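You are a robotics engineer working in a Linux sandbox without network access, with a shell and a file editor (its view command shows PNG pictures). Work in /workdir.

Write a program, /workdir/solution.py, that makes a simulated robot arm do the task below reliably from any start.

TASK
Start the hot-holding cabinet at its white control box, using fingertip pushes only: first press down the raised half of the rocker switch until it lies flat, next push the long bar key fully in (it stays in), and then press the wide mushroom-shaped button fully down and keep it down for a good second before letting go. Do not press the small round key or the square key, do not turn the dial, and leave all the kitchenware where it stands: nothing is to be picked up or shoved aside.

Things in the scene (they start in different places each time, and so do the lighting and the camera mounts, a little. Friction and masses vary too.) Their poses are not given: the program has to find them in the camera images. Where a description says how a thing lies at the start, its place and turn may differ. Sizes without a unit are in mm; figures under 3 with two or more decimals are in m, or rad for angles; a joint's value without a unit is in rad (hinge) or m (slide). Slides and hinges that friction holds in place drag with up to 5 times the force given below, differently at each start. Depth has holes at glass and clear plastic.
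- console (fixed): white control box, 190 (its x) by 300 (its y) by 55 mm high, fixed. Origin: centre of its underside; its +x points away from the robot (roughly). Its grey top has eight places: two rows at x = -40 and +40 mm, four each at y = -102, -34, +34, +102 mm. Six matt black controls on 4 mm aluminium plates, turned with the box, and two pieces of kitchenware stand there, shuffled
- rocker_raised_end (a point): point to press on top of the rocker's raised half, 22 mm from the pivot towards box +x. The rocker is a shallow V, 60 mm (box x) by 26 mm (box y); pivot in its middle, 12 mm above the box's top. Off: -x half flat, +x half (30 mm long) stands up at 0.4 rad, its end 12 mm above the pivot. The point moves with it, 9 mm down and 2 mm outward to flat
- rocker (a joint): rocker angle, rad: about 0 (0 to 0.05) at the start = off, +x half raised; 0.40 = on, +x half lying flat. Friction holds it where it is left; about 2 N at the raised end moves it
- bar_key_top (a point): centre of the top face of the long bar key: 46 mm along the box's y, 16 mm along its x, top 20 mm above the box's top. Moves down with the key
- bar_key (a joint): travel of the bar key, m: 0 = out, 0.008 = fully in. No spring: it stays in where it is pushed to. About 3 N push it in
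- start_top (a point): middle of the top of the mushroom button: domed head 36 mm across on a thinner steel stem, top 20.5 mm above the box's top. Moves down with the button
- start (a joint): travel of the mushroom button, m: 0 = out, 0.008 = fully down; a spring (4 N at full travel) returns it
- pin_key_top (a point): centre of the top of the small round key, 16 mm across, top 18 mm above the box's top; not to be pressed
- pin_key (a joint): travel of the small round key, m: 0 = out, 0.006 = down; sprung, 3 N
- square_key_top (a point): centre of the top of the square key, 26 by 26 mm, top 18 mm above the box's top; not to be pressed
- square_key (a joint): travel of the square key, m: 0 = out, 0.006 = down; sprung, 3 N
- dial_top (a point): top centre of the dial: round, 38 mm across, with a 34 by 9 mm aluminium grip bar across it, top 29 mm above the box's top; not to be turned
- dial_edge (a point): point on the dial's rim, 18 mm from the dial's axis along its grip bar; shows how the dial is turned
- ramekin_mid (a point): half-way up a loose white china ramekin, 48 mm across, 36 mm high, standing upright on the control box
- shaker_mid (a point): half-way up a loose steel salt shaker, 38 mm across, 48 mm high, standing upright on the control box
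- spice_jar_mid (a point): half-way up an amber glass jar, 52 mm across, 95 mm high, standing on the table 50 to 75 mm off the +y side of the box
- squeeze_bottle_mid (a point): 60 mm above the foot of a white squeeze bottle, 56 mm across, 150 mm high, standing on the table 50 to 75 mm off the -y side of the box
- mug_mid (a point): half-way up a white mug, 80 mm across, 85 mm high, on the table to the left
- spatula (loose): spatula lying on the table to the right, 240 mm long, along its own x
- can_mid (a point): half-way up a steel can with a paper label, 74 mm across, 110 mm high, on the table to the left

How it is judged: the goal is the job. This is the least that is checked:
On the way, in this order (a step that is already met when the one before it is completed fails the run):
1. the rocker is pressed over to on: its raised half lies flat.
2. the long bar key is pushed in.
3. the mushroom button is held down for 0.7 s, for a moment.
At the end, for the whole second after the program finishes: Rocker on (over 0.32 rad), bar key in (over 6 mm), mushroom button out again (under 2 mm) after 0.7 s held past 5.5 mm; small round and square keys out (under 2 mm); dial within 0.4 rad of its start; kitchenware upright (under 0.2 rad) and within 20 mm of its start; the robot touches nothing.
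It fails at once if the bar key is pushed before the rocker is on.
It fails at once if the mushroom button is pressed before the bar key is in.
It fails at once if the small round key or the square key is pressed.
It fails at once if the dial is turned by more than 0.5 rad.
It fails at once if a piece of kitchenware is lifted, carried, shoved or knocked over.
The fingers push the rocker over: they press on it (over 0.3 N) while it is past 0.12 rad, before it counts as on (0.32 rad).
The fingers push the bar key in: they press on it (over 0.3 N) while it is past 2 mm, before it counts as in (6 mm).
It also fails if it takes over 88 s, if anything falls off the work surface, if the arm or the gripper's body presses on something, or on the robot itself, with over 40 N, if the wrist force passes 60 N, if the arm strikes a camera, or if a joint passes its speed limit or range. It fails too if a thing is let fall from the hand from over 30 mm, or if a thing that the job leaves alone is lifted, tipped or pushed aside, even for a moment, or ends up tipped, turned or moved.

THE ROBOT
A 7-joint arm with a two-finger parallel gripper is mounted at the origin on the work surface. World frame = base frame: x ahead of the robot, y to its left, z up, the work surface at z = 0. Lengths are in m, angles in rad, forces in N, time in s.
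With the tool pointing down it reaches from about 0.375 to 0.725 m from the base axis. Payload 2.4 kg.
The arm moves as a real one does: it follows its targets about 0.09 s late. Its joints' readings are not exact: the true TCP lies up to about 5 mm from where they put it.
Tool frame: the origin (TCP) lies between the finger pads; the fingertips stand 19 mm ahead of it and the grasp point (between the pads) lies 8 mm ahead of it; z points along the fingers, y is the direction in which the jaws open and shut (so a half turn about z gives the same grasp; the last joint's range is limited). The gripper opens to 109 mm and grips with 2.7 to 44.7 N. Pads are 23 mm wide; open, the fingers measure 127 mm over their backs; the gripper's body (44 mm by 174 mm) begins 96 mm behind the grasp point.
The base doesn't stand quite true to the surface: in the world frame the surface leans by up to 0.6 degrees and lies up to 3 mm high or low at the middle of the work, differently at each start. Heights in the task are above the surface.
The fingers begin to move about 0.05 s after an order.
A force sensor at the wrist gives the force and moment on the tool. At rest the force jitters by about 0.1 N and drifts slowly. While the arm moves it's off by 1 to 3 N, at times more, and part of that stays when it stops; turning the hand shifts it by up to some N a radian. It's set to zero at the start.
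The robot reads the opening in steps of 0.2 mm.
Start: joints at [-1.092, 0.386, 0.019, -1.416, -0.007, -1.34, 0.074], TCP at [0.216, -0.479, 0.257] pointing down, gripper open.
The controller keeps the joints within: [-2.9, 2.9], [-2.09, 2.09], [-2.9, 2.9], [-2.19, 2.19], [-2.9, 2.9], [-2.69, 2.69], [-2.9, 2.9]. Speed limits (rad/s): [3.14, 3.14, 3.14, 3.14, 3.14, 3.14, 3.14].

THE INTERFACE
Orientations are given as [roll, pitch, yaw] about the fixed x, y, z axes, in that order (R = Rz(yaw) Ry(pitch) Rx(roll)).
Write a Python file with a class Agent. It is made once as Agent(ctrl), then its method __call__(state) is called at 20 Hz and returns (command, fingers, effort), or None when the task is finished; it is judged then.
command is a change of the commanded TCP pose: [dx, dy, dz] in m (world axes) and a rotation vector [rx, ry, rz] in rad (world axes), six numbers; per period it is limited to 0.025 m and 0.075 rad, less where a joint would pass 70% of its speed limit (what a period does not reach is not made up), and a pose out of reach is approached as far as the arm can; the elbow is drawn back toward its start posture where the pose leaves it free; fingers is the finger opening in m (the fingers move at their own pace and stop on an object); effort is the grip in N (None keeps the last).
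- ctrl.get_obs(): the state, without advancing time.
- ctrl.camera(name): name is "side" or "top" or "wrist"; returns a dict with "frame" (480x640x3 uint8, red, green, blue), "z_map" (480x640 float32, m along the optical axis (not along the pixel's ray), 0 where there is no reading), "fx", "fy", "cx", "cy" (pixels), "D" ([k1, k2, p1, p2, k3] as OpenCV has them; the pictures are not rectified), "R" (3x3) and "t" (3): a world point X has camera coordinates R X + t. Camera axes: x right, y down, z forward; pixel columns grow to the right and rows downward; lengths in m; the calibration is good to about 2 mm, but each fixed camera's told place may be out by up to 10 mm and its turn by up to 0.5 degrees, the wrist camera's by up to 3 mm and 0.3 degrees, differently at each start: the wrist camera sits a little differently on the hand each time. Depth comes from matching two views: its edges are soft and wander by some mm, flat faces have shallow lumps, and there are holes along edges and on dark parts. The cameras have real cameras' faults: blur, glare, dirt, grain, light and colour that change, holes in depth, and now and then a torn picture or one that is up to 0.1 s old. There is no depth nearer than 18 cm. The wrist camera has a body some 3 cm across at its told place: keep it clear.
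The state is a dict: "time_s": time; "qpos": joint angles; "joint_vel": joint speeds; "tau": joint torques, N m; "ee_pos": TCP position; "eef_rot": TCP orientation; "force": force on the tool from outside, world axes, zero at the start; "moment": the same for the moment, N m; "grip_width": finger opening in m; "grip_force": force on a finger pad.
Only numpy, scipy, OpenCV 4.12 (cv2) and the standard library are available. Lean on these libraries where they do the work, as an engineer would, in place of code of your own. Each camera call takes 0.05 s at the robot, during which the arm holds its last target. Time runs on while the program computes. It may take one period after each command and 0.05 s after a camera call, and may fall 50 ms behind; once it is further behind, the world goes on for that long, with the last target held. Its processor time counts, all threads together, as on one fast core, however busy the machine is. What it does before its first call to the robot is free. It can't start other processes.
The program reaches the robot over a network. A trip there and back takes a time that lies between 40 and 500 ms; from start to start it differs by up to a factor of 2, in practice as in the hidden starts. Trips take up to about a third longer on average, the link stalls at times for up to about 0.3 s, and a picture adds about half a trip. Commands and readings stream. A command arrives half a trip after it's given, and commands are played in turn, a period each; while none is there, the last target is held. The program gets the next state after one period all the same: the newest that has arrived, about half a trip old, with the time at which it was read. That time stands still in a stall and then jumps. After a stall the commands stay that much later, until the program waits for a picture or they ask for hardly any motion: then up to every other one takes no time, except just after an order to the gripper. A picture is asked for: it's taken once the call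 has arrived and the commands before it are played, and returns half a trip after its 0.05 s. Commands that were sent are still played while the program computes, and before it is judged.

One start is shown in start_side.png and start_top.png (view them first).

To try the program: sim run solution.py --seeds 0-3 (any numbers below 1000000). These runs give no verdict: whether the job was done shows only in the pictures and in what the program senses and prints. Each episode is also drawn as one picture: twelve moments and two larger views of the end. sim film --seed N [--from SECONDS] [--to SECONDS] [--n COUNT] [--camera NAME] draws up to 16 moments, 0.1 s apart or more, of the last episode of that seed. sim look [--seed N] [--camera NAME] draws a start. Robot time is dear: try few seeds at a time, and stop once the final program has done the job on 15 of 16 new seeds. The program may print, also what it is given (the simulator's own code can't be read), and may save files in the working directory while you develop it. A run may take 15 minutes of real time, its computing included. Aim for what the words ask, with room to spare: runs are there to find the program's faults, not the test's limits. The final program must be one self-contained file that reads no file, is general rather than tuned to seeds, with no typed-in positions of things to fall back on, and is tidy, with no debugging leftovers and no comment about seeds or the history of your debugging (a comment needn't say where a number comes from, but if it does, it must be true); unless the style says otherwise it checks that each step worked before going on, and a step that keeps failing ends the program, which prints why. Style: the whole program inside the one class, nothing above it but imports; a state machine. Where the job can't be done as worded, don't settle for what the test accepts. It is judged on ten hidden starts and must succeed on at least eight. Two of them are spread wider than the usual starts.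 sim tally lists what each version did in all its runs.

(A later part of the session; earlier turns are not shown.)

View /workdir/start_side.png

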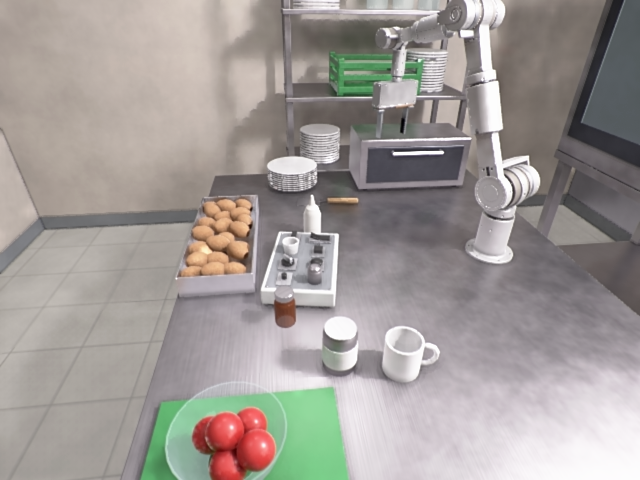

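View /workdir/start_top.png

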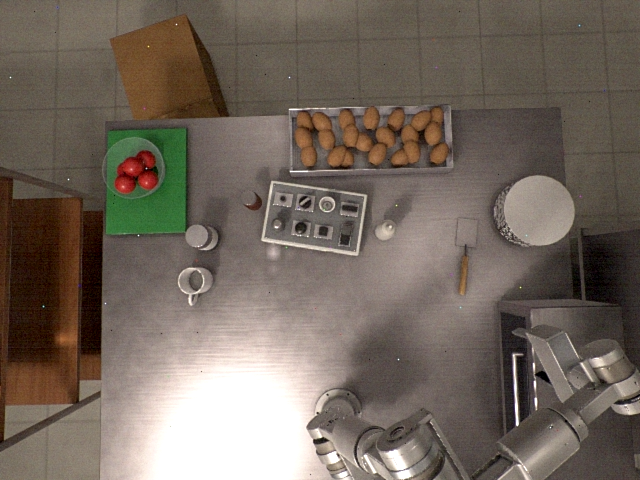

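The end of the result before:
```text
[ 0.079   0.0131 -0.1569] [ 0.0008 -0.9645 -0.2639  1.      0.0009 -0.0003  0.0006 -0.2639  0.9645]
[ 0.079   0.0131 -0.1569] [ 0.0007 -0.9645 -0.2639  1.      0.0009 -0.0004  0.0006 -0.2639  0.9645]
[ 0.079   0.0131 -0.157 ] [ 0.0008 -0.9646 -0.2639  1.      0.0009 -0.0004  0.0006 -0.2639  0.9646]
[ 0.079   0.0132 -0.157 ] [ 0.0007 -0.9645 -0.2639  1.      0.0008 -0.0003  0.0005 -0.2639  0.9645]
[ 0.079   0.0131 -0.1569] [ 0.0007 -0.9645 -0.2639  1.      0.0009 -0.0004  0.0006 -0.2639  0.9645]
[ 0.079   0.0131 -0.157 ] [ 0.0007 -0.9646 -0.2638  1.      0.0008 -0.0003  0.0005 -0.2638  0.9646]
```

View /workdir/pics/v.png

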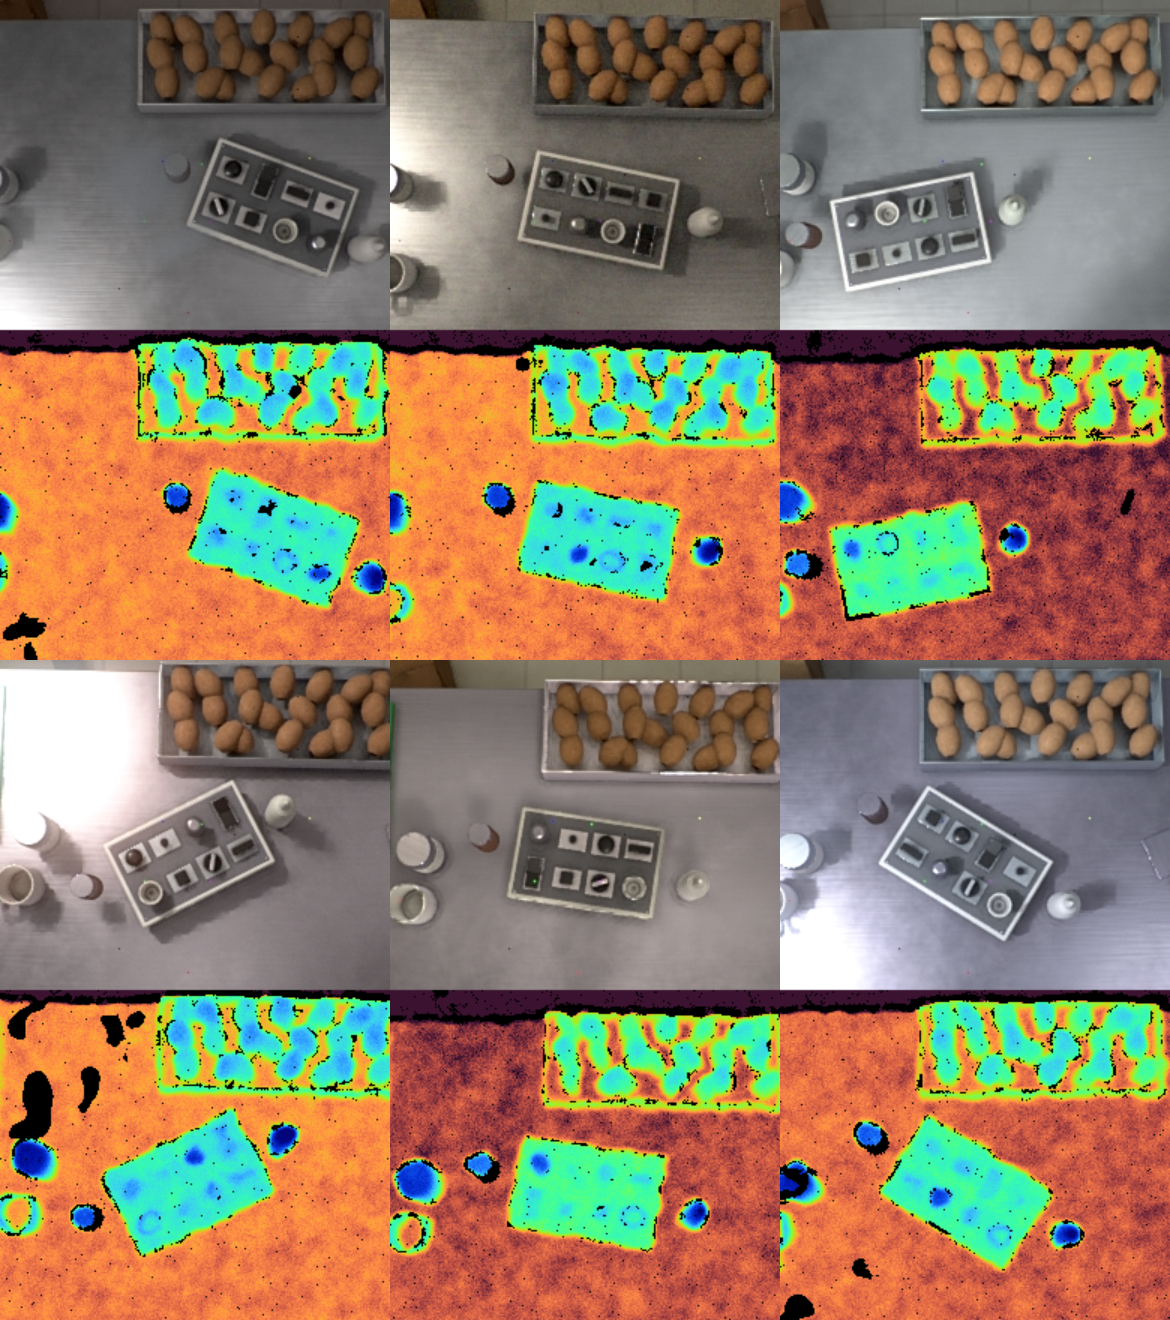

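```bash
cd /workdir; cat > dev/probe1.py <<'E'
import numpy as np, pickle, time, cv2
from scipy.spatial.transform import Rotation as Rot
def cloud(c,step=1):
    K=np.array([[c['fx'],0,c['cx']],[0,c['fy'],c['cy']],[0,0,1]])
    u,v=np.meshgrid(np.arange(0,640.,step),np.arange(0,480.,step))
    n=cv2.undistortPoints(np.stack([u,v],-1).reshape(-1,1,2),K,c['D']).reshape(*u.shape,2)
    z=c['z_map'][::step,::step,None]
    return (np.concatenate([n*z,z],-1)-c['t'])@c['R']
def box(c):
    P=cloud(c)[c['z_map']>0]
    P=P[(np.hypot(P[:,0],P[:,1])<.95)&(P[:,0]>.15)]
    T=P[abs(P[:,2])<.03][::7]
    for tol in(.012,.006,.004):
        A=np.c_[T[:,:2],np.ones(len(T))]; k=np.linalg.lstsq(A,T[:,2],rcond=None)[0]; T=T[abs(A@k-T[:,2])<tol]
    h=P[:,2]-P[:,:2]@k[:2]-k[2]
    Q=P[(h>.035)&(h<.11)]
    g=np.zeros((200,400),'uint8'); ij=((Q[:,:2]+[0,1])/.005).astype(int); g[ij[:,0],ij[:,1]]=1
    g=cv2.morphologyEx(g,cv2.MORPH_CLOSE,np.ones((3,3)))
    best=None
    for ct in cv2.findContours(g,cv2.RETR_EXTERNAL,cv2.CHAIN_APPROX_NONE)[0]:
        (x,y),(a,b),ang=cv2.minAreaRect(((ct[:,0,::-1]+.5)*.005-[0,1]).astype('f4'))
        if a>b: a,b,ang=b,a,ang+90
        e=abs(a-.19)+abs(b-.3)
        if best is None or e<best[0]: best=(e,x,y,np.radians((ang+90)%180-90))
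    return best
class Agent:
    def __init__(s, ctrl): s.c=ctrl; s.g=s.run(); s.f=0.0
    def __call__(s, st):
        s.st=st
        c=next(s.g,None)
        return None if c is None else (c,s.f,20)
    def move(s,p,yaw,v=.3):
        d=np.array(p)-s.st['ee_pos']; r=(Rot.from_euler('xyz',[np.pi,0,yaw])*Rot.from_euler('xyz',s.st['eef_rot']).inv()).as_rotvec()
        n=int(max(np.linalg.norm(d)/v,np.linalg.norm(r)/.8,.4)*20)
        u=np.diff((1-np.cos(np.linspace(0,np.pi,n+1)))/2)
        for k in u: yield np.r_[d,r]*k
        for i in range(16): yield np.zeros(6)
        print(s.st['time_s'],s.st['ee_pos']-p,s.st['eef_rot'],s.st['force'],s.st['qpos'])
    def run(s):
        np.set_printoptions(precision=4,suppress=True)
        top=s.c.camera('top'); e,x,y,yaw=box(top); print(e,x,y,yaw)
        ex=np.array([np.cos(yaw),np.sin(yaw),0]); D={'top':top,'box':(x,y,yaw),'w':[]}
        yield from s.move(np.array([x,y,.26])-.055*ex,yaw)
        D['w'].append(s.c.camera('wrist'))
        yield from s.move(np.array([x,y,.19])-.052*ex,yaw)
        D['w'].append(s.c.camera('wrist'))
        pickle.dump(D,open('/workdir/data/p1_%d.pkl'%(time.time()*1000),'wb'))
E
sim run dev/probe1.py --seeds 0-3
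cat > dev/v1.py <<'E'
import sys; sys.path.insert(0,'dev')
from probe1 import *
import glob
rows=[]
for f in sorted(glob.glob('data/p1*')):
    d=pickle.load(open(f,'rb')); c=d['w'][1]; P=cloud(c)
    h=cv2.applyColorMap(np.clip((P[...,2]-.045)/.05*255,0,255).astype('uint8'),cv2.COLORMAP_TURBO)[...,::-1]; h[c['z_map']==0]=0
    rows.append(np.hstack([d['w'][0]['frame'],c['frame'],h]))
cv2.imwrite('pics/v.png',np.vstack(rows)[...,::-1])
E
python3 dev/v1.py
```

View /workdir/pics/v.png

```text
seed 0: ran (6.08 s)
  peaks (forces smoothed over 0.04 s; joint_speed as a share of its limit): {'wrist_N': 1.92, 'joint_speed': 0.26}
  printed:
    0.01912901759147645 0.5410958528518677 -0.14041094481945038 -0.35877067572722365
    2.5667 [-0.0031 -0.0037  0.0025] [ 3.1375 -0.0065 -0.3631] [-0.4881 -0.2386 -0.1768] [-0.3574  0.302   0.2477 -1.5215 -0.0809 -1.3223  0.262 ]
    4.1917 [ 0.0003  0.0009 -0.0003] [-3.1409 -0.0005 -0.3572] [-0.7891  0.0077 -0.2272] [-0.2799  0.3778  0.1517 -1.625  -0.0606 -1.1428  0.2436]
seed 1: ran (6.88 s)
  peaks (forces smoothed over 0.04 s; joint_speed as a share of its limit): {'wrist_N': 1.39, 'joint_speed': 0.3}
  printed:
    0.015798563361167917 0.4911800026893616 0.16976000368595123 0.17985333849092283
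    3.3083 [-0.0006 -0.0022  0.0013] [ 3.1373 -0.0039  0.1802] [ 0.0591  1.1479 -0.191 ] [ 0.0989  0.2093  0.4123 -1.6564 -0.0922 -1.2917  0.3481]
    4.9833 [-0.0003  0.001  -0.0004] [-3.1407 -0.0001  0.183 ] [0.0723 0.0979 0.3441] [ 0.2373  0.2917  0.2471 -1.7549 -0.0779 -1.1042  0.3264]
seed 2: ran (6.37 s)
  peaks (forces smoothed over 0.04 s; joint_speed as a share of its limit): {'wrist_N': 1.44, 'joint_speed': 0.26}
  printed:
    0.015979597568511972 0.5413461327552795 -0.010769233107566833 -0.19739536420943618
    2.8833 [-0.0028 -0.0047  0.0012] [ 3.1379 -0.0033 -0.2059] [-0.2734  0.3879 -0.3805] [-0.162   0.2627  0.3018 -1.5813 -0.0848 -1.308   0.3579]
    4.5167 [-0.0002  0.0018 -0.0005] [-3.141   0.     -0.1937] [0.3857 0.2759 0.4642] [-0.0588  0.3414  0.181  -1.6814 -0.0663 -1.1246  0.3342]
seed 3: ran (6.62 s)
  peaks (forces smoothed over 0.04 s; joint_speed as a share of its limit): {'wrist_N': 1.45, 'joint_speed': 0.23}
  printed:
    0.018523866534233102 0.5463758707046509 0.0555369108915329 0.49642271470215343
    3.1333 [-0.0028 -0.0029  0.0013] [ 3.1378 -0.0025  0.4921] [-0.535  -0.607  -0.5033] [-0.1402  0.2804  0.3588 -1.5592 -0.1036 -1.3168 -0.2607]
    4.7667 [-0.0006  0.0006 -0.0005] [-3.1408  0.0009  0.4985] [-0.8213 -0.0587 -0.4088] [-0.0252  0.3591  0.2187 -1.6548 -0.0836 -1.138  -0.2834]
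seed 0 drawn, picture: /workdir/pics/film_10_0.png
seed 1 drawn, picture: /workdir/pics/film_10_1.png
seed 2 drawn, picture: /workdir/pics/film_10_2.png
seed 3 drawn, picture: /workdir/pics/film_10_3.png
4 run
```

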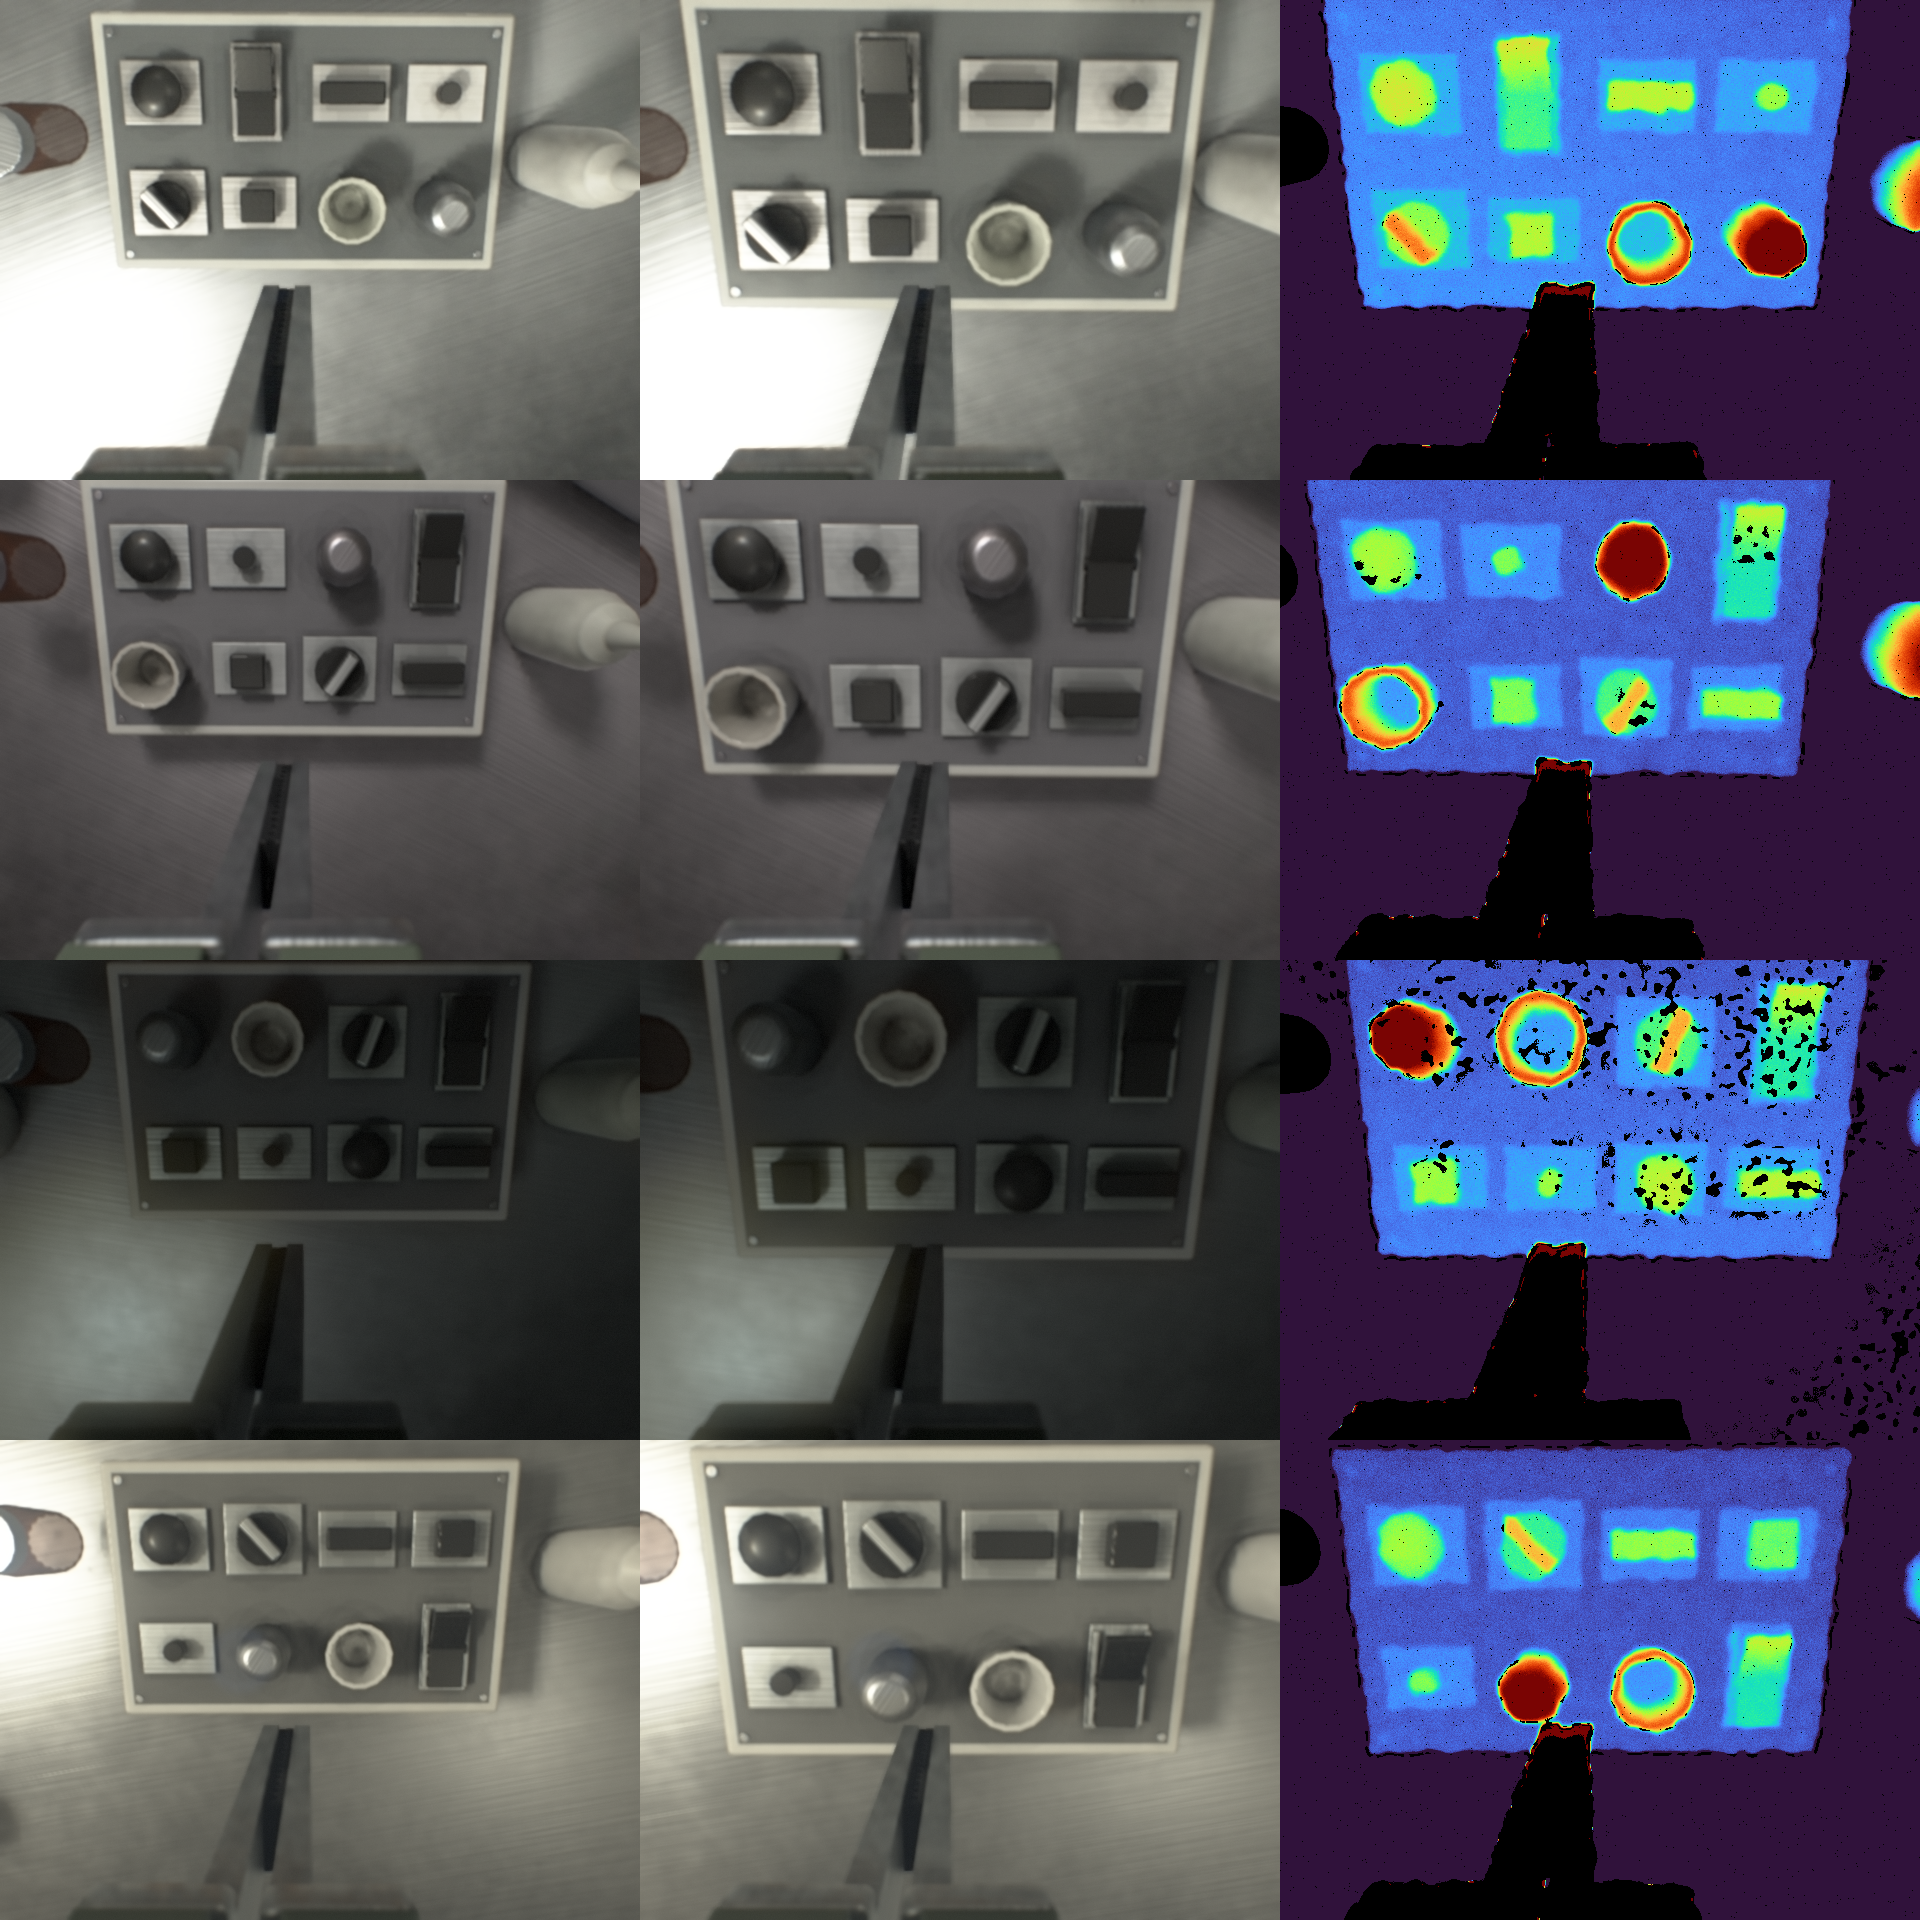

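```bash
cd /workdir; cat > dev/v2.py <<'E'
import sys; sys.path.insert(0,'dev')
from probe1 import *
import glob
np.set_printoptions(precision=2,suppress=True,linewidth=200)
rows=[]
for f in sorted(glob.glob('data/p1*')):
    d=pickle.load(open(f,'rb')); x,y,yaw=d['box']; r=[]
    for c in d['w']:
        g=c['frame'].mean(2); ok=c['z_map']>0
        print([ (b,round(1-ok[(g>=b)&(g<b+4)].mean(),2).item()) for b in range(0,40,4) if ((g>=b)&(g<b+4)).sum()>200])
        P=(cloud(c)[ok]-[x,y,0])@Rot.from_euler('z',yaw).as_matrix()
        P=P[(abs(P[:,0])<.11)&(abs(P[:,1])<.17)&(P[:,2]<.13)]
        T=P[(abs(P[:,0])<.08)&(abs(P[:,1])<.135)]; T=T[abs(T[:,2]-np.percentile(T[:,2],25))<.003]
        for tol in(.002,.0015,.001):
            A=np.c_[T[:,:2],np.ones(len(T))]; k=np.linalg.lstsq(A,T[:,2],rcond=None)[0]; T=T[abs(A@k-T[:,2])<tol]
        print(k*1000)
        h=P[:,2]-P[:,:2]@k[:2]-k[2]
        H=np.full((220,340),-1.); ij=((P[:,:2]+[.11,.17])*1000).astype(int); np.maximum.at(H,(ij[:,0],ij[:,1]),h)
        im=cv2.applyColorMap(np.clip((H+.003)/.035*255,0,255).astype('uint8'),cv2.COLORMAP_TURBO); im[H==-1]=0
        r.append(cv2.resize(im[::-1,::-1],None,fx=2,fy=2,interpolation=0))
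    rows.append(np.hstack(r))
cv2.imwrite('pics/v.png',np.vstack(rows))
F=[pickle.load(open(f,'rb'))['w'][1]['frame'] for f in sorted(glob.glob('data/p1*'))]
cv2.imwrite('pics/v2.png',cv2.resize(np.hstack([F[0][20:170,200:300],F[1][10:160,420:520],F[3][160:310,430:530]])[...,::-1],None,fx=4,fy=4,interpolation=cv2.INTER_CUBIC))
E
python3 dev/v2.py
```

View /workdir/pics/v.png

View /workdir/pics/v2.png

```text
[(20, 1.0), (24, 1.0), (28, 0.96), (32, 0.65), (36, 0.65)]
[-12.28   6.51  52.77]
[(20, 1.0), (24, 1.0), (28, 0.97), (32, 0.67), (36, 0.49)]
[-12.     6.79  52.98]
[(0, 1.0), (4, 1.0), (16, 0.68), (20, 0.71), (24, 0.57), (28, 0.29), (32, 0.39), (36, 0.19)]
[-0.29  1.92 50.37]
[(0, 1.0), (4, 1.0), (16, 0.66), (20, 0.72), (24, 0.62), (28, 0.41), (32, 0.31), (36, 0.12)]
[-0.45  1.77 50.37]
[(0, 0.88), (4, 0.72), (8, 0.53), (12, 0.44), (16, 0.46), (20, 0.37), (24, 0.35), (28, 0.24), (32, 0.14), (36, 0.06)]
[-17.68  -1.18  51.35]
[(0, 0.6), (4, 0.46), (8, 0.41), (12, 0.38), (16, 0.34), (20, 0.43), (24, 0.38), (28, 0.32), (32, 0.15), (36, 0.04)]
[-17.3   -1.31  51.43]
[(28, 0.98), (32, 0.93), (36, 0.65)]
[-8.85  1.45 49.63]
[(32, 0.98), (36, 0.83)]
[-8.16  1.45 49.68]
```

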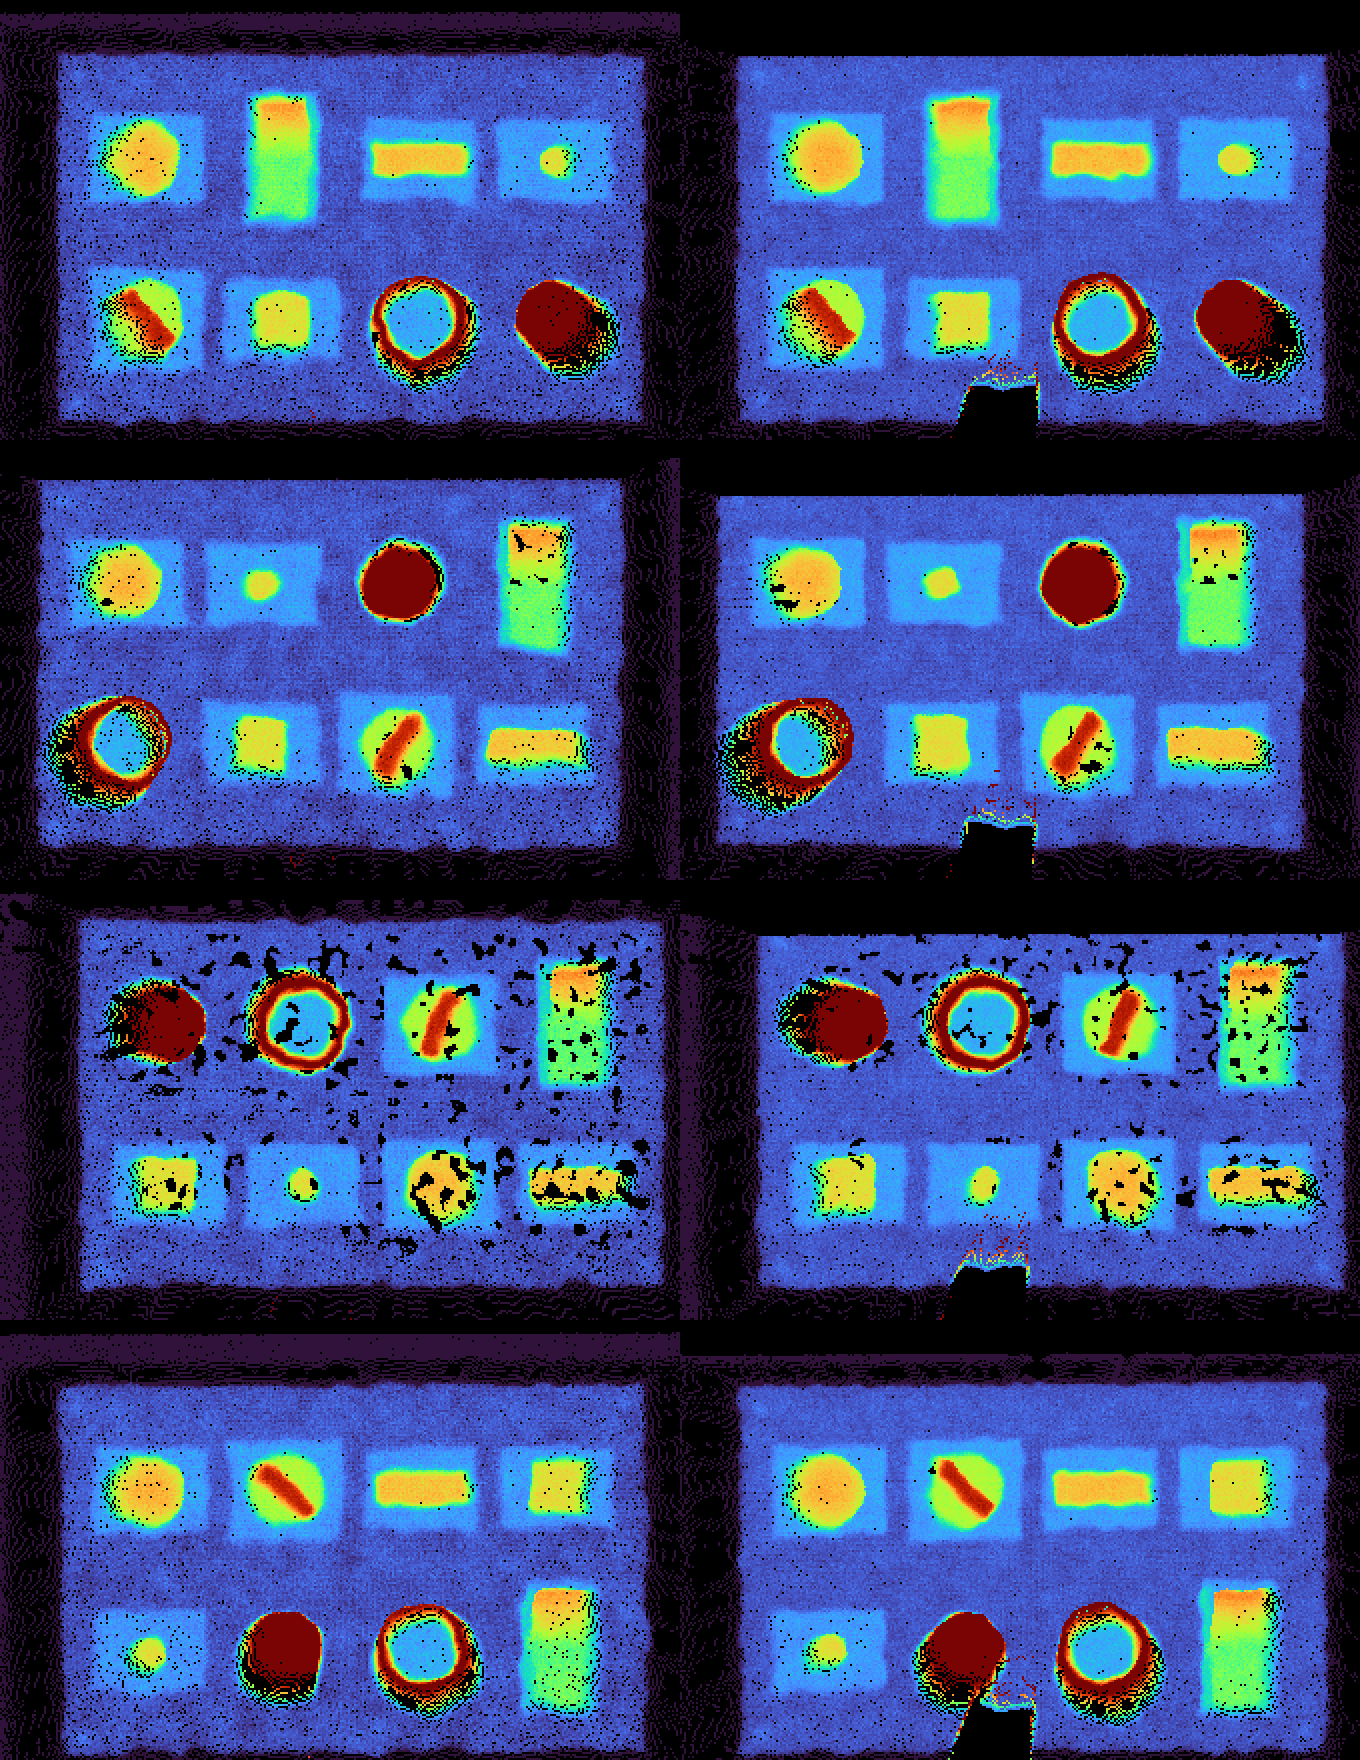

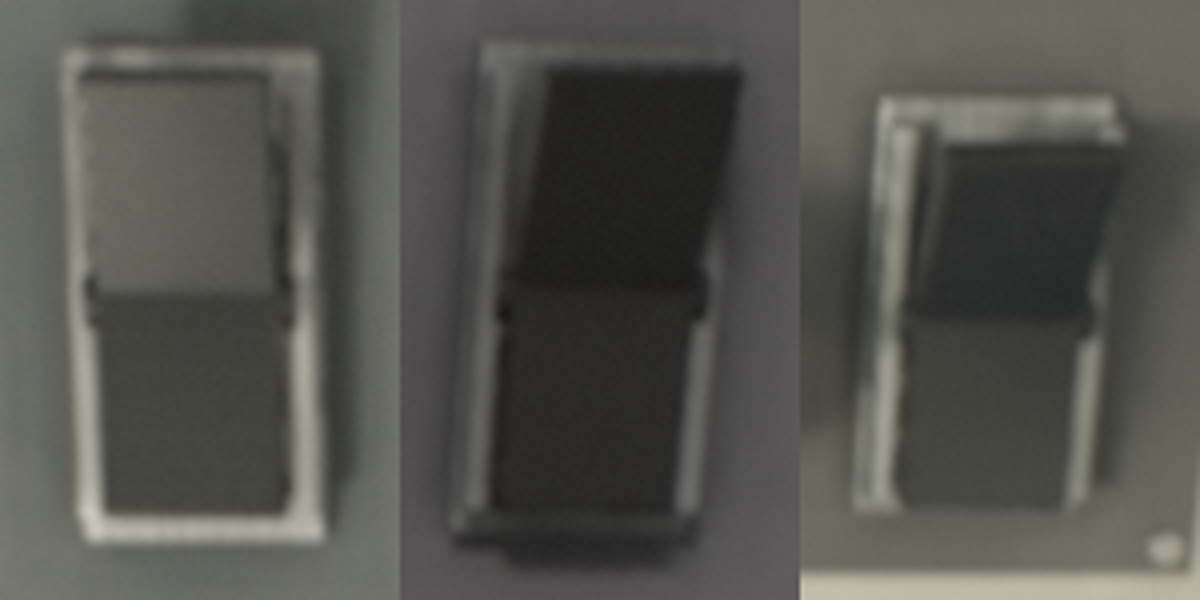

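```bash
cd /workdir; cat > solution.py <<'E'
from collections import deque

import cv2
import numpy as np
from scipy.optimize import linear_sum_assignment
from scipy.spatial.transform import Rotation


class Agent:
    """Starts the hot-holding cabinet with three pushes of the shut fingertips.

    State machine:
        find_box -> identify -> approach -> push -> [hold] -> release -> verify
    From verify it goes back to approach (next control, or another try) or on to done.
    A step that keeps failing leads to failed. Each state is a generator that yields
    one command per period and returns the name of the next state.

    Units are m, rad, N and s, except in the height maps of the box's top: these are
    in mm, with 1 mm cells, rows along the box's x and columns along its y.
    """

    PERIOD = 0.05
    TRIES = 3
    LAST_APPROACH_TIME = 70.0
    GRIP = 20.0
    FINGERTIP = 0.019

    BOX_SIZE = (0.190, 0.300)
    BOX_HEIGHT = 0.055
    PLACES_MM = np.array([(x, y) for x in (-40, 40) for y in (-102, -34, 34, 102)])
    MAP_CENTRE = np.array([120, 180])

    VIEW_BACK = 0.052       # TCP behind the box's centre, so that the fingers hide nothing
    VIEW_HEIGHT = 0.175     # fingertips above the box's top while looking
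    CLEAR_HEIGHT = 0.070    # fingertips above the box's top, clear of the kitchenware on it
    STANDOFF = 0.010        # fingertips above a control before the push
    PUSH_SPEED = 0.004
    OVERTRAVEL = 0.014
    HOLD_TIME = 1.3

    ORDER = ("rocker", "bar key", "mushroom button")
    # ahead: where to push, from the control's centre along box x; top: height of first touch;
    # bottom: height when fully down; force: more than the control needs to reach its stop.
    PUSHES = {
        "rocker": dict(ahead=0.024, top=0.024, bottom=0.012, force=15.0),
        "bar key": dict(ahead=0.0, top=0.020, bottom=0.012, force=20.0),
        "mushroom button": dict(ahead=0.0, top=0.0205, bottom=0.0125, force=10.0),
    }

    def __init__(self, ctrl):
        self.ctrl = ctrl
        self.states = {
            "find_box": self._find_box, "identify": self._identify,
            "approach": self._approach, "push": self._push, "hold": self._hold,
            "release": self._release, "verify": self._verify,
        }
        self.state = "find_box"
        self.activity = self.states[self.state]()
        self.templates = self._make_templates()
        self.readings = deque(maxlen=5)
        self.sent_pos = None        # TCP pose that the commands sent so far lead to
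        self.sent_rot = None
        self.box_pos = None         # middle of the box's top
        self.box_rot = None
        self.tool_rot = None
        self.view_pos = None
        self.centres_mm = {}        # centre of each item in the box's frame
        self.rest_force = np.zeros(3)
        self.held = False
        self.step = 0
        self.failures = 0

    def __call__(self, state):
        if not self.readings or state["time_s"] > self.readings[-1]["time_s"]:
            self.readings.append(state)
        while self.state in self.states:
            try:
                return next(self.activity), 0.0, self.GRIP
            except StopIteration as finished:
                self.state = finished.value
                if self.state in self.states:
                    self.activity = self.states[self.state]()
        return None

    # States

    def _find_box(self):
        """Find the box in the top camera."""
        self._adopt_measured_pose()
        yield np.zeros(6)
        box = self._locate_box(self._scan("top", 1 + self.failures))
        if box is None:
            return self._retry("find_box", "the control box is not seen from above")
        self.box_pos, yaw = box
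        self.box_rot = Rotation.from_euler("z", yaw)
        self.tool_rot = Rotation.from_euler("xyz", [np.pi, 0.0, yaw])
        self.view_pos = self._tcp_over(-self.VIEW_BACK, 0.0, self.VIEW_HEIGHT)
        cruise_height = max(self.sent_pos[2], self.view_pos[2])
        yield from self._move(np.append(self.view_pos[:2], cruise_height), 0.3)
        self.failures = 0
        return "identify"

    def _identify(self):
        """Tell with the wrist camera which item stands at which place."""
        heights = yield from self._survey()
        centres = None if heights is None else self._match_items(heights)
        if centres is None:
            return self._retry("identify", "the controls can't be told apart")
        self.centres_mm = centres
        self.failures = 0
        return "approach"

    def _approach(self):
        """Bring the fingertips to rest just above the control, coming straight down."""
        name = self.ORDER[self.step]
        if self.readings[-1]["time_s"] > self.LAST_APPROACH_TIME:
            return self._fail(f"no time is left to push the {name}")
        yield from self._move(self._push_point(self.CLEAR_HEIGHT), 0.15)
        arrived = yield from self._settle()
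        if not arrived:
            return self._retry("approach", f"the arm does not get above the {name}")
        yield from self._move(self._push_point(self.PUSHES[name]["top"] + self.STANDOFF), 0.05)
        arrived = yield from self._settle()
        return "push" if arrived else "release"

    def _push(self):
        """Creep down until the wrist feels the control's end stop."""
        push = self.PUSHES[self.ORDER[self.step]]
        self.rest_force = np.mean([r["force"] for r in self.readings], axis=0)
        floor = self._push_point(push["bottom"] - self.OVERTRAVEL)[2]
        while self._load() < push["force"]:
            if self.sent_pos[2] < floor:
                return "release"
            yield self._shift([0.0, 0.0, -self.PUSH_SPEED * self.PERIOD])
        return "hold"

    def _hold(self):
        """Keep the button on its stop and watch that the load stays."""
        push = self.PUSHES[self.ORDER[self.step]]
        self.held = True
        for _ in range(round(self.HOLD_TIME / self.PERIOD)):
            yield np.zeros(6)
            self.held &= self._load() > 0.6 * push["force"]
        return "release"

    def _release(self):
        """Lift the fingertips straight up, clear of the kitchenware."""
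        clear = self._push_point(self.CLEAR_HEIGHT)[2]
        yield from self._move(np.append(self.sent_pos[:2], clear), 0.08)
        return "verify"

    def _verify(self):
        """Look whether the control stands as it should."""
        name = self.ORDER[self.step]
        heights = yield from self._survey()
        fault = self._fault(name, heights)
        if fault:
            return self._retry("approach", fault)
        print(f"{name}: done")
        self.step += 1
        self.failures = 0
        return "approach" if self.step < len(self.ORDER) else "done"

    def _fault(self, name, heights):
        return None

    def _retry(self, state, reason):
        self.failures += 1
        if self.failures >= self.TRIES:
            return self._fail(f"{reason} (after {self.TRIES} tries)")
        print(f"trying again: {reason}")
        return state

    @staticmethod
    def _fail(reason):
        print(f"stopped: {reason}")
        return "failed"

    # Motion

    def _tcp_over(self, x, y, height):
        """TCP position that puts the fingertips at a point of the box's frame."""
        return self.box_pos + self.box_rot.apply([x, y, height]) + [0.0, 0.0, self.FINGERTIP]

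    def _push_point(self, height):
        name = self.ORDER[self.step]
        x, y = self.centres_mm[name] / 1000
        return self._tcp_over(x + self.PUSHES[name]["ahead"], y, height)

    def _load(self):
        return self.readings[-1]["force"][2] - self.rest_force[2]

    def _adopt_measured_pose(self):
        self.sent_pos = np.array(self.readings[-1]["ee_pos"])
        self.sent_rot = Rotation.from_euler("xyz", self.readings[-1]["eef_rot"])

    def _shift(self, offset, turn=(0.0, 0.0, 0.0)):
        """Make one period's command and keep track of where it leads."""
        self.sent_pos = self.sent_pos + offset
        self.sent_rot = Rotation.from_rotvec(turn) * self.sent_rot
        return np.concatenate([offset, turn])

    def _move(self, goal, speed):
        """Go in a straight line at a mean speed, easing in and out and turning with the box."""
        offset = goal - self.sent_pos
        turn = (self.tool_rot * self.sent_rot.inv()).as_rotvec()
        duration = max(np.linalg.norm(offset) / speed, np.linalg.norm(turn) / 0.8, 0.3)
        phase = np.linspace(0.0, np.pi, int(np.ceil(duration / self.PERIOD)) + 1)
        for share in np.diff(-np.cos(phase)) / 2:
            yield self._shift(share * offset, share * turn)

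    def _settle(self):
        """Wait until the readings show the arm at rest where it was sent; tell if they do."""
        for _ in range(round(3.0 / self.PERIOD)):
            yield np.zeros(6)
            track = np.array([r["ee_pos"] for r in self.readings])
            near = np.linalg.norm(track[-1] - self.sent_pos) < 0.010
            if near and np.ptp(track, axis=0).max() < 0.0003:
                break
        self._adopt_measured_pose()
        return near

    # Perception

    def _scan(self, camera, count):
        """World points from several depth pictures of one camera."""
        clouds = []
        for _ in range(count):
            shot = self.ctrl.camera(camera)
            rows, cols = np.nonzero(shot["z_map"] > 0)
            if not len(rows):
                continue
            matrix = np.array([[shot["fx"], 0, shot["cx"]], [0, shot["fy"], shot["cy"]], [0, 0, 1]])
            pixels = np.column_stack([cols, rows]).astype(np.float32)[:, None]
            rays = cv2.undistortPoints(pixels, matrix, np.asarray(shot["D"]))[:, 0]
            seen = np.column_stack([rays, np.ones(len(rays))]) * shot["z_map"][rows, cols, None]
            clouds.append((seen - shot["t"]) @ np.asarray(shot["R"]))
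        return np.vstack(clouds) if clouds else np.empty((0, 3))

    @staticmethod
    def _fit_level(points, tolerances):
        """(a, b, c) of the dominant, nearly level plane z = a x + b y + c, or None."""
        if len(points) < 2000:
            return None
        points = points[::len(points) // 2000]
        basis = np.column_stack([points[:, :2], np.ones(len(points))])
        plane = np.array([0.0, 0.0, np.percentile(points[:, 2], 35)])
        for tolerance in tolerances:
            close = np.abs(basis @ plane - points[:, 2]) < tolerance
            plane = np.linalg.lstsq(basis[close], points[close, 2], rcond=None)[0]
        return plane

    def _locate_box(self, points):
        """Middle of the top and yaw of the raised rectangle that has the box's size, or None."""
        reach, cell = 0.95, 0.005
        points = points[(np.hypot(*points[:, :2].T) < reach) & (points[:, 0] > 0)]
        table = self._fit_level(points[np.abs(points[:, 2]) < 0.035], (0.02, 0.01, 0.006))
        if table is None:
            return None
        height = points[:, 2] - points[:, :2] @ table[:2] - table[2]
        raised = points[(height > 0.7 * self.BOX_HEIGHT) & (height < 2 * self.BOX_HEIGHT)]
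        grid = np.zeros((round(2 * reach / cell) + 1,) * 2, np.uint8)
        cols, rows = np.rint((raised[:, :2] + reach) / cell).astype(int).T
        grid[rows, cols] = 1
        grid = cv2.morphologyEx(grid, cv2.MORPH_CLOSE, np.ones((3, 3), np.uint8))
        outlines = cv2.findContours(grid, cv2.RETR_EXTERNAL, cv2.CHAIN_APPROX_SIMPLE)[0]
        cv2.drawContours(grid, outlines, -1, 1, cv2.FILLED)
        disc = cv2.getStructuringElement(cv2.MORPH_ELLIPSE, (15, 15))
        grid = cv2.morphologyEx(grid, cv2.MORPH_OPEN, disc)     # cuts off small neighbours
        best, best_misfit = None, 0.06
        for outline in cv2.findContours(grid, cv2.RETR_EXTERNAL, cv2.CHAIN_APPROX_SIMPLE)[0]:
            centre, size, angle = cv2.minAreaRect((outline * cell - reach).astype(np.float32))
            if size[0] > size[1]:
                size, angle = size[::-1], angle + 90
            misfit = np.abs(np.subtract(size, self.BOX_SIZE)).sum()
            if misfit < best_misfit:
                top = table @ [*centre, 1.0] + self.BOX_HEIGHT
                best = np.array([*centre, top]), np.radians((angle + 90) % 180 - 90)
                best_misfit = misfit
        return best

    def _survey(self):
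        """Go to the viewpoint and return a height map of the box's top, or None."""
        yield from self._move(self.view_pos, 0.15)
        yield from self._settle()
        return self._height_map(self._scan("wrist", 2 + self.failures))

    def _height_map(self, points):
        """Level the box's frame on its top and map the heights over it (NaN where unseen)."""
        local = (points - self.box_pos) @ self.box_rot.as_matrix()
        inner = np.all(np.abs(local) < [0.08, 0.135, 0.04], axis=1)
        top = self._fit_level(local[inner], (0.003, 0.002, 0.0015, 0.001, 0.001))
        if top is None:
            return None
        self.box_pos = self.box_pos + self.box_rot.apply([0.0, 0.0, top[2]])
        self.box_rot = self.box_rot * Rotation.from_rotvec([top[1], -top[0], 0.0])
        local_mm = 1000 * (points - self.box_pos) @ self.box_rot.as_matrix()
        local_mm = local_mm[np.all(np.abs(local_mm) < [*self.MAP_CENTRE, 70], axis=1)]
        shape = 2 * self.MAP_CENTRE + 1
        cells = np.ravel_multi_index(np.rint(local_mm[:, :2] + self.MAP_CENTRE).astype(int).T, shape)
        counts = np.bincount(cells, minlength=shape.prod())
        sums = np.bincount(cells, local_mm[:, 2], minlength=shape.prod())
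        return np.where(counts > 0, sums / np.maximum(counts, 1), np.nan).reshape(shape)

    @staticmethod
    def _make_templates():
        """Height maps of the eight items as they stand at the start; the dial at several turns."""
        x, y = np.mgrid[-36:37, -31:32]
        radius = np.hypot(x, y)

        def block(length, width, turn=0.0):
            along = x * np.cos(turn) + y * np.sin(turn)
            across = y * np.cos(turn) - x * np.sin(turn)
            return (np.abs(along) <= length / 2) & (np.abs(across) <= width / 2)

        def relief(*parts):
            return cv2.GaussianBlur(np.max(parts, axis=0).astype(np.float32), (0, 0), 1.5)

        return {
            "rocker": [relief(6 * block(66, 34),
                              block(58, 26) * (12 + np.tan(0.4) * np.maximum(x, 0)))],
            "bar key": [relief(4 * block(40, 56), 20 * block(16, 46))],
            "mushroom button": [relief(4 * block(44, 56),
                                       (radius <= 18) * (20.5 - 3 * (radius / 18) ** 2))],
            "round key": [relief(4 * block(42, 56), 18 * (radius <= 8))],
            "square key": [relief(4 * block(40, 56), 18 * block(26, 26))],
            "dial": [relief(4 * block(50, 56), 16 * (radius <= 19), 29 * block(34, 9, turn))
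                     for turn in np.arange(12) * np.pi / 12],
            "ramekin": [relief(5 * (radius <= 24), 36 * (np.abs(radius - 21.5) <= 3))],
            "shaker": [relief(48 * (radius <= 19))],
        }

    def _match_items(self, heights):
        """Centre of each item in the height map, or None if a control to push is in doubt."""
        ceiling = 32    # keeps the smeared flanks of the tall kitchenware from ruling the fit
        seen = np.isfinite(heights).astype(np.float32)
        filled = np.clip(np.nan_to_num(heights), 0, ceiling).astype(np.float32)
        window = np.ones_like(self.templates["rocker"][0])
        counts = cv2.filter2D(seen, -1, window)
        squares = cv2.filter2D(filled ** 2, -1, window)

        def rms_misfit(template):
            template = np.minimum(template, ceiling)
            total = (squares - 2 * cv2.filter2D(filled, -1, template)
                     + cv2.filter2D(seen, -1, template ** 2))
            rms = np.sqrt(np.maximum(total, 0) / np.maximum(counts, 1))
            return np.where(counts > 0.3 * window.size, rms, ceiling)

        def around(image, cell, reach):
            return image[cell[0] - reach:cell[0] + reach + 1, cell[1] - reach:cell[1] + reach + 1]

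        def best_offset(patch):
            return np.array(np.unravel_index(patch.argmin(), patch.shape)) - len(patch) // 2

        names = list(self.templates)
        misfits = [np.min([rms_misfit(t) for t in self.templates[name]], axis=0) for name in names]
        # Slide the whole grid of places into position, then deal the items out to the places.
        cells = self.PLACES_MM + self.MAP_CENTRE
        any_item = np.min(misfits, axis=0)
        cells = cells + best_offset(sum(around(any_item, cell, 32) for cell in cells))
        patches = np.array([[around(misfit, cell, 8) for cell in cells] for misfit in misfits])
        costs = patches.min(axis=(2, 3))
        centres = {}
        for item, place in zip(*linear_sum_assignment(costs)):
            mutual = costs[item].argmin() == place and costs[:, place].argmin() == item
            if names[item] in self.ORDER and not (mutual and costs[item, place] < 4.0):
                return None
            centres[names[item]] = cells[place] + best_offset(patches[item, place]) - self.MAP_CENTRE
        return centres
E
cat > dev/log.py <<'E'


import pickle as _p, time as _t
_Base=Agent
class Agent(_Base):
    def __init__(s,ctrl):
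        s.L=dict(tr=[],shots=[],maps=[])
        class C:
            def camera(_,n):
                c=ctrl.camera(n); s.L['shots'].append((n,c)); return c
        super().__init__(C())
    def _height_map(s,p):
        h=super()._height_map(p); s.L['maps'].append((h,s.box_pos.copy())); return h
    def __call__(s,st):
        r=super().__call__(st)
        ref=s._push_point(0) if s.centres_mm and s.step<3 else np.zeros(3)
        s.L['tr'].append((s.state,s.step,st['time_s'],st['ee_pos']-ref,s.sent_pos-ref,st['force']-s.rest_force,st['moment'],st['grip_width']))
        if r is None:
            s.L['c']=s.centres_mm; f='/workdir/data/r_%d.pkl'%(_t.time()*1000); _p.dump(s.L,open(f,'wb')); print(f,s.box_pos.round(3),s.box_rot.as_euler('xyz').round(3))
        return r
E
cat > dev/off.py <<'E'
import sys,pickle,glob,numpy as np,time; sys.path.insert(0,'.')
import solution; from solution import *
np.set_printoptions(precision=1,suppress=True,linewidth=200)
o=solution.linear_sum_assignment
def spy(c): print(c[:3]); return o(c)
solution.linear_sum_assignment=spy
class C:
    def camera(s,n): return s.d[n]
for f in sorted(glob.glob('data/p1*')):
    d=pickle.load(open(f,'rb')); c=C(); c.d=dict(top=d['top'],wrist=d['w'][0]); a=Agent(c)
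    t=time.process_time()
    a.box_pos,yaw=a._locate_box(a._scan('top',1)); a.box_rot=Rotation.from_euler('z',yaw); print(a.box_pos*1000,yaw,d['box'])
    print(a._match_items(a._height_map(a._scan('wrist',2))),time.process_time()-t)
E
python3 dev/off.py
```

```text
[ 541.9 -140.    56.7] -0.3671738810728052 (0.5410958528518677, -0.14041094481945038, np.float64(-0.35877067572722365))
[[10.6 10.5  6.2  6.3  7.1  8.   1.3  5.8]
 [10.5 10.2  4.6  5.8  5.3  1.2  7.7  4.7]
 [ 8.2 10.4  2.9  2.9  5.9  5.   5.6  1.1]]
{'rocker': array([30, 28]), 'bar key': array([ 30, -41]), 'mushroom button': array([29, 98]), 'round key': array([  29, -109]), 'square key': array([-51,  28]), 'dial': array([-52,  96]), 'ramekin': array([-53, -41]), 'shaker': array([ -51, -110])} 0.9920014
[545.7  54.8  58.7] 0.5123895971491826 (0.5463758707046509, 0.0555369108915329, np.float64(0.49642271470215343))
[[ 8.1  6.4  6.1 10.3  1.3 10.3  7.2  5.6]
 [ 1.5  5.8  4.7 11.   7.2 10.1  5.3  4.4]
 [ 4.7  2.7  3.3 10.9  5.   7.4  5.9  1.1]]
{'rocker': array([ 37, -98]), 'bar key': array([-44, -97]), 'mushroom button': array([ 42, 108]), 'round key': array([39, 39]), 'square key': array([-41,  41]), 'dial': array([-43, -28]), 'ramekin': array([-40, 111]), 'shaker': array([ 39, -30])} 0.847011167
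[488.5 170.3  46.1] 0.17670891090235263 (0.4911800026893616, 0.16976000368595123, np.float64(0.17985333849092283))
[[ 7.8  6.1  7.5  6.3  1.6  6.  11.  10.5]
 [ 1.3  4.5  5.6  4.2  7.8  6.  12.  10.4]
 [ 4.4  1.   6.2  2.7  5.7  2.7 11.8  7.9]]
{'rocker': array([  41, -119]), 'bar key': array([ -40, -120]), 'mushroom button': array([-41, -52]), 'round key': array([-41,  18]), 'square key': array([-40,  85]), 'dial': array([ 41, -51]), 'ramekin': array([41, 18]), 'shaker': array([40, 87])} 0.8501569259999999
[540.7 -10.1  57.5] -0.17985325526713875 (0.5413461327552795, -0.010769233107566833, np.float64(-0.19739536420943618))
[[ 1.6 10.6  9.9  7.1  6.2  7.8  6.2  5.8]
 [ 7.3 10.3 10.3  5.2  4.6  1.1  5.2  4.4]
 [ 5.3 10.5  7.5  5.7  3.1  4.7  2.7  1.2]]
{'rocker': array([ -56, -110]), 'bar key': array([ 26, -42]), 'mushroom button': array([27, 95]), 'round key': array([-55,  96]), 'square key': array([  26, -110]), 'dial': array([26, 26]), 'ramekin': array([-56, -41]), 'shaker': array([-54,  29])} 0.8303693789999995
```

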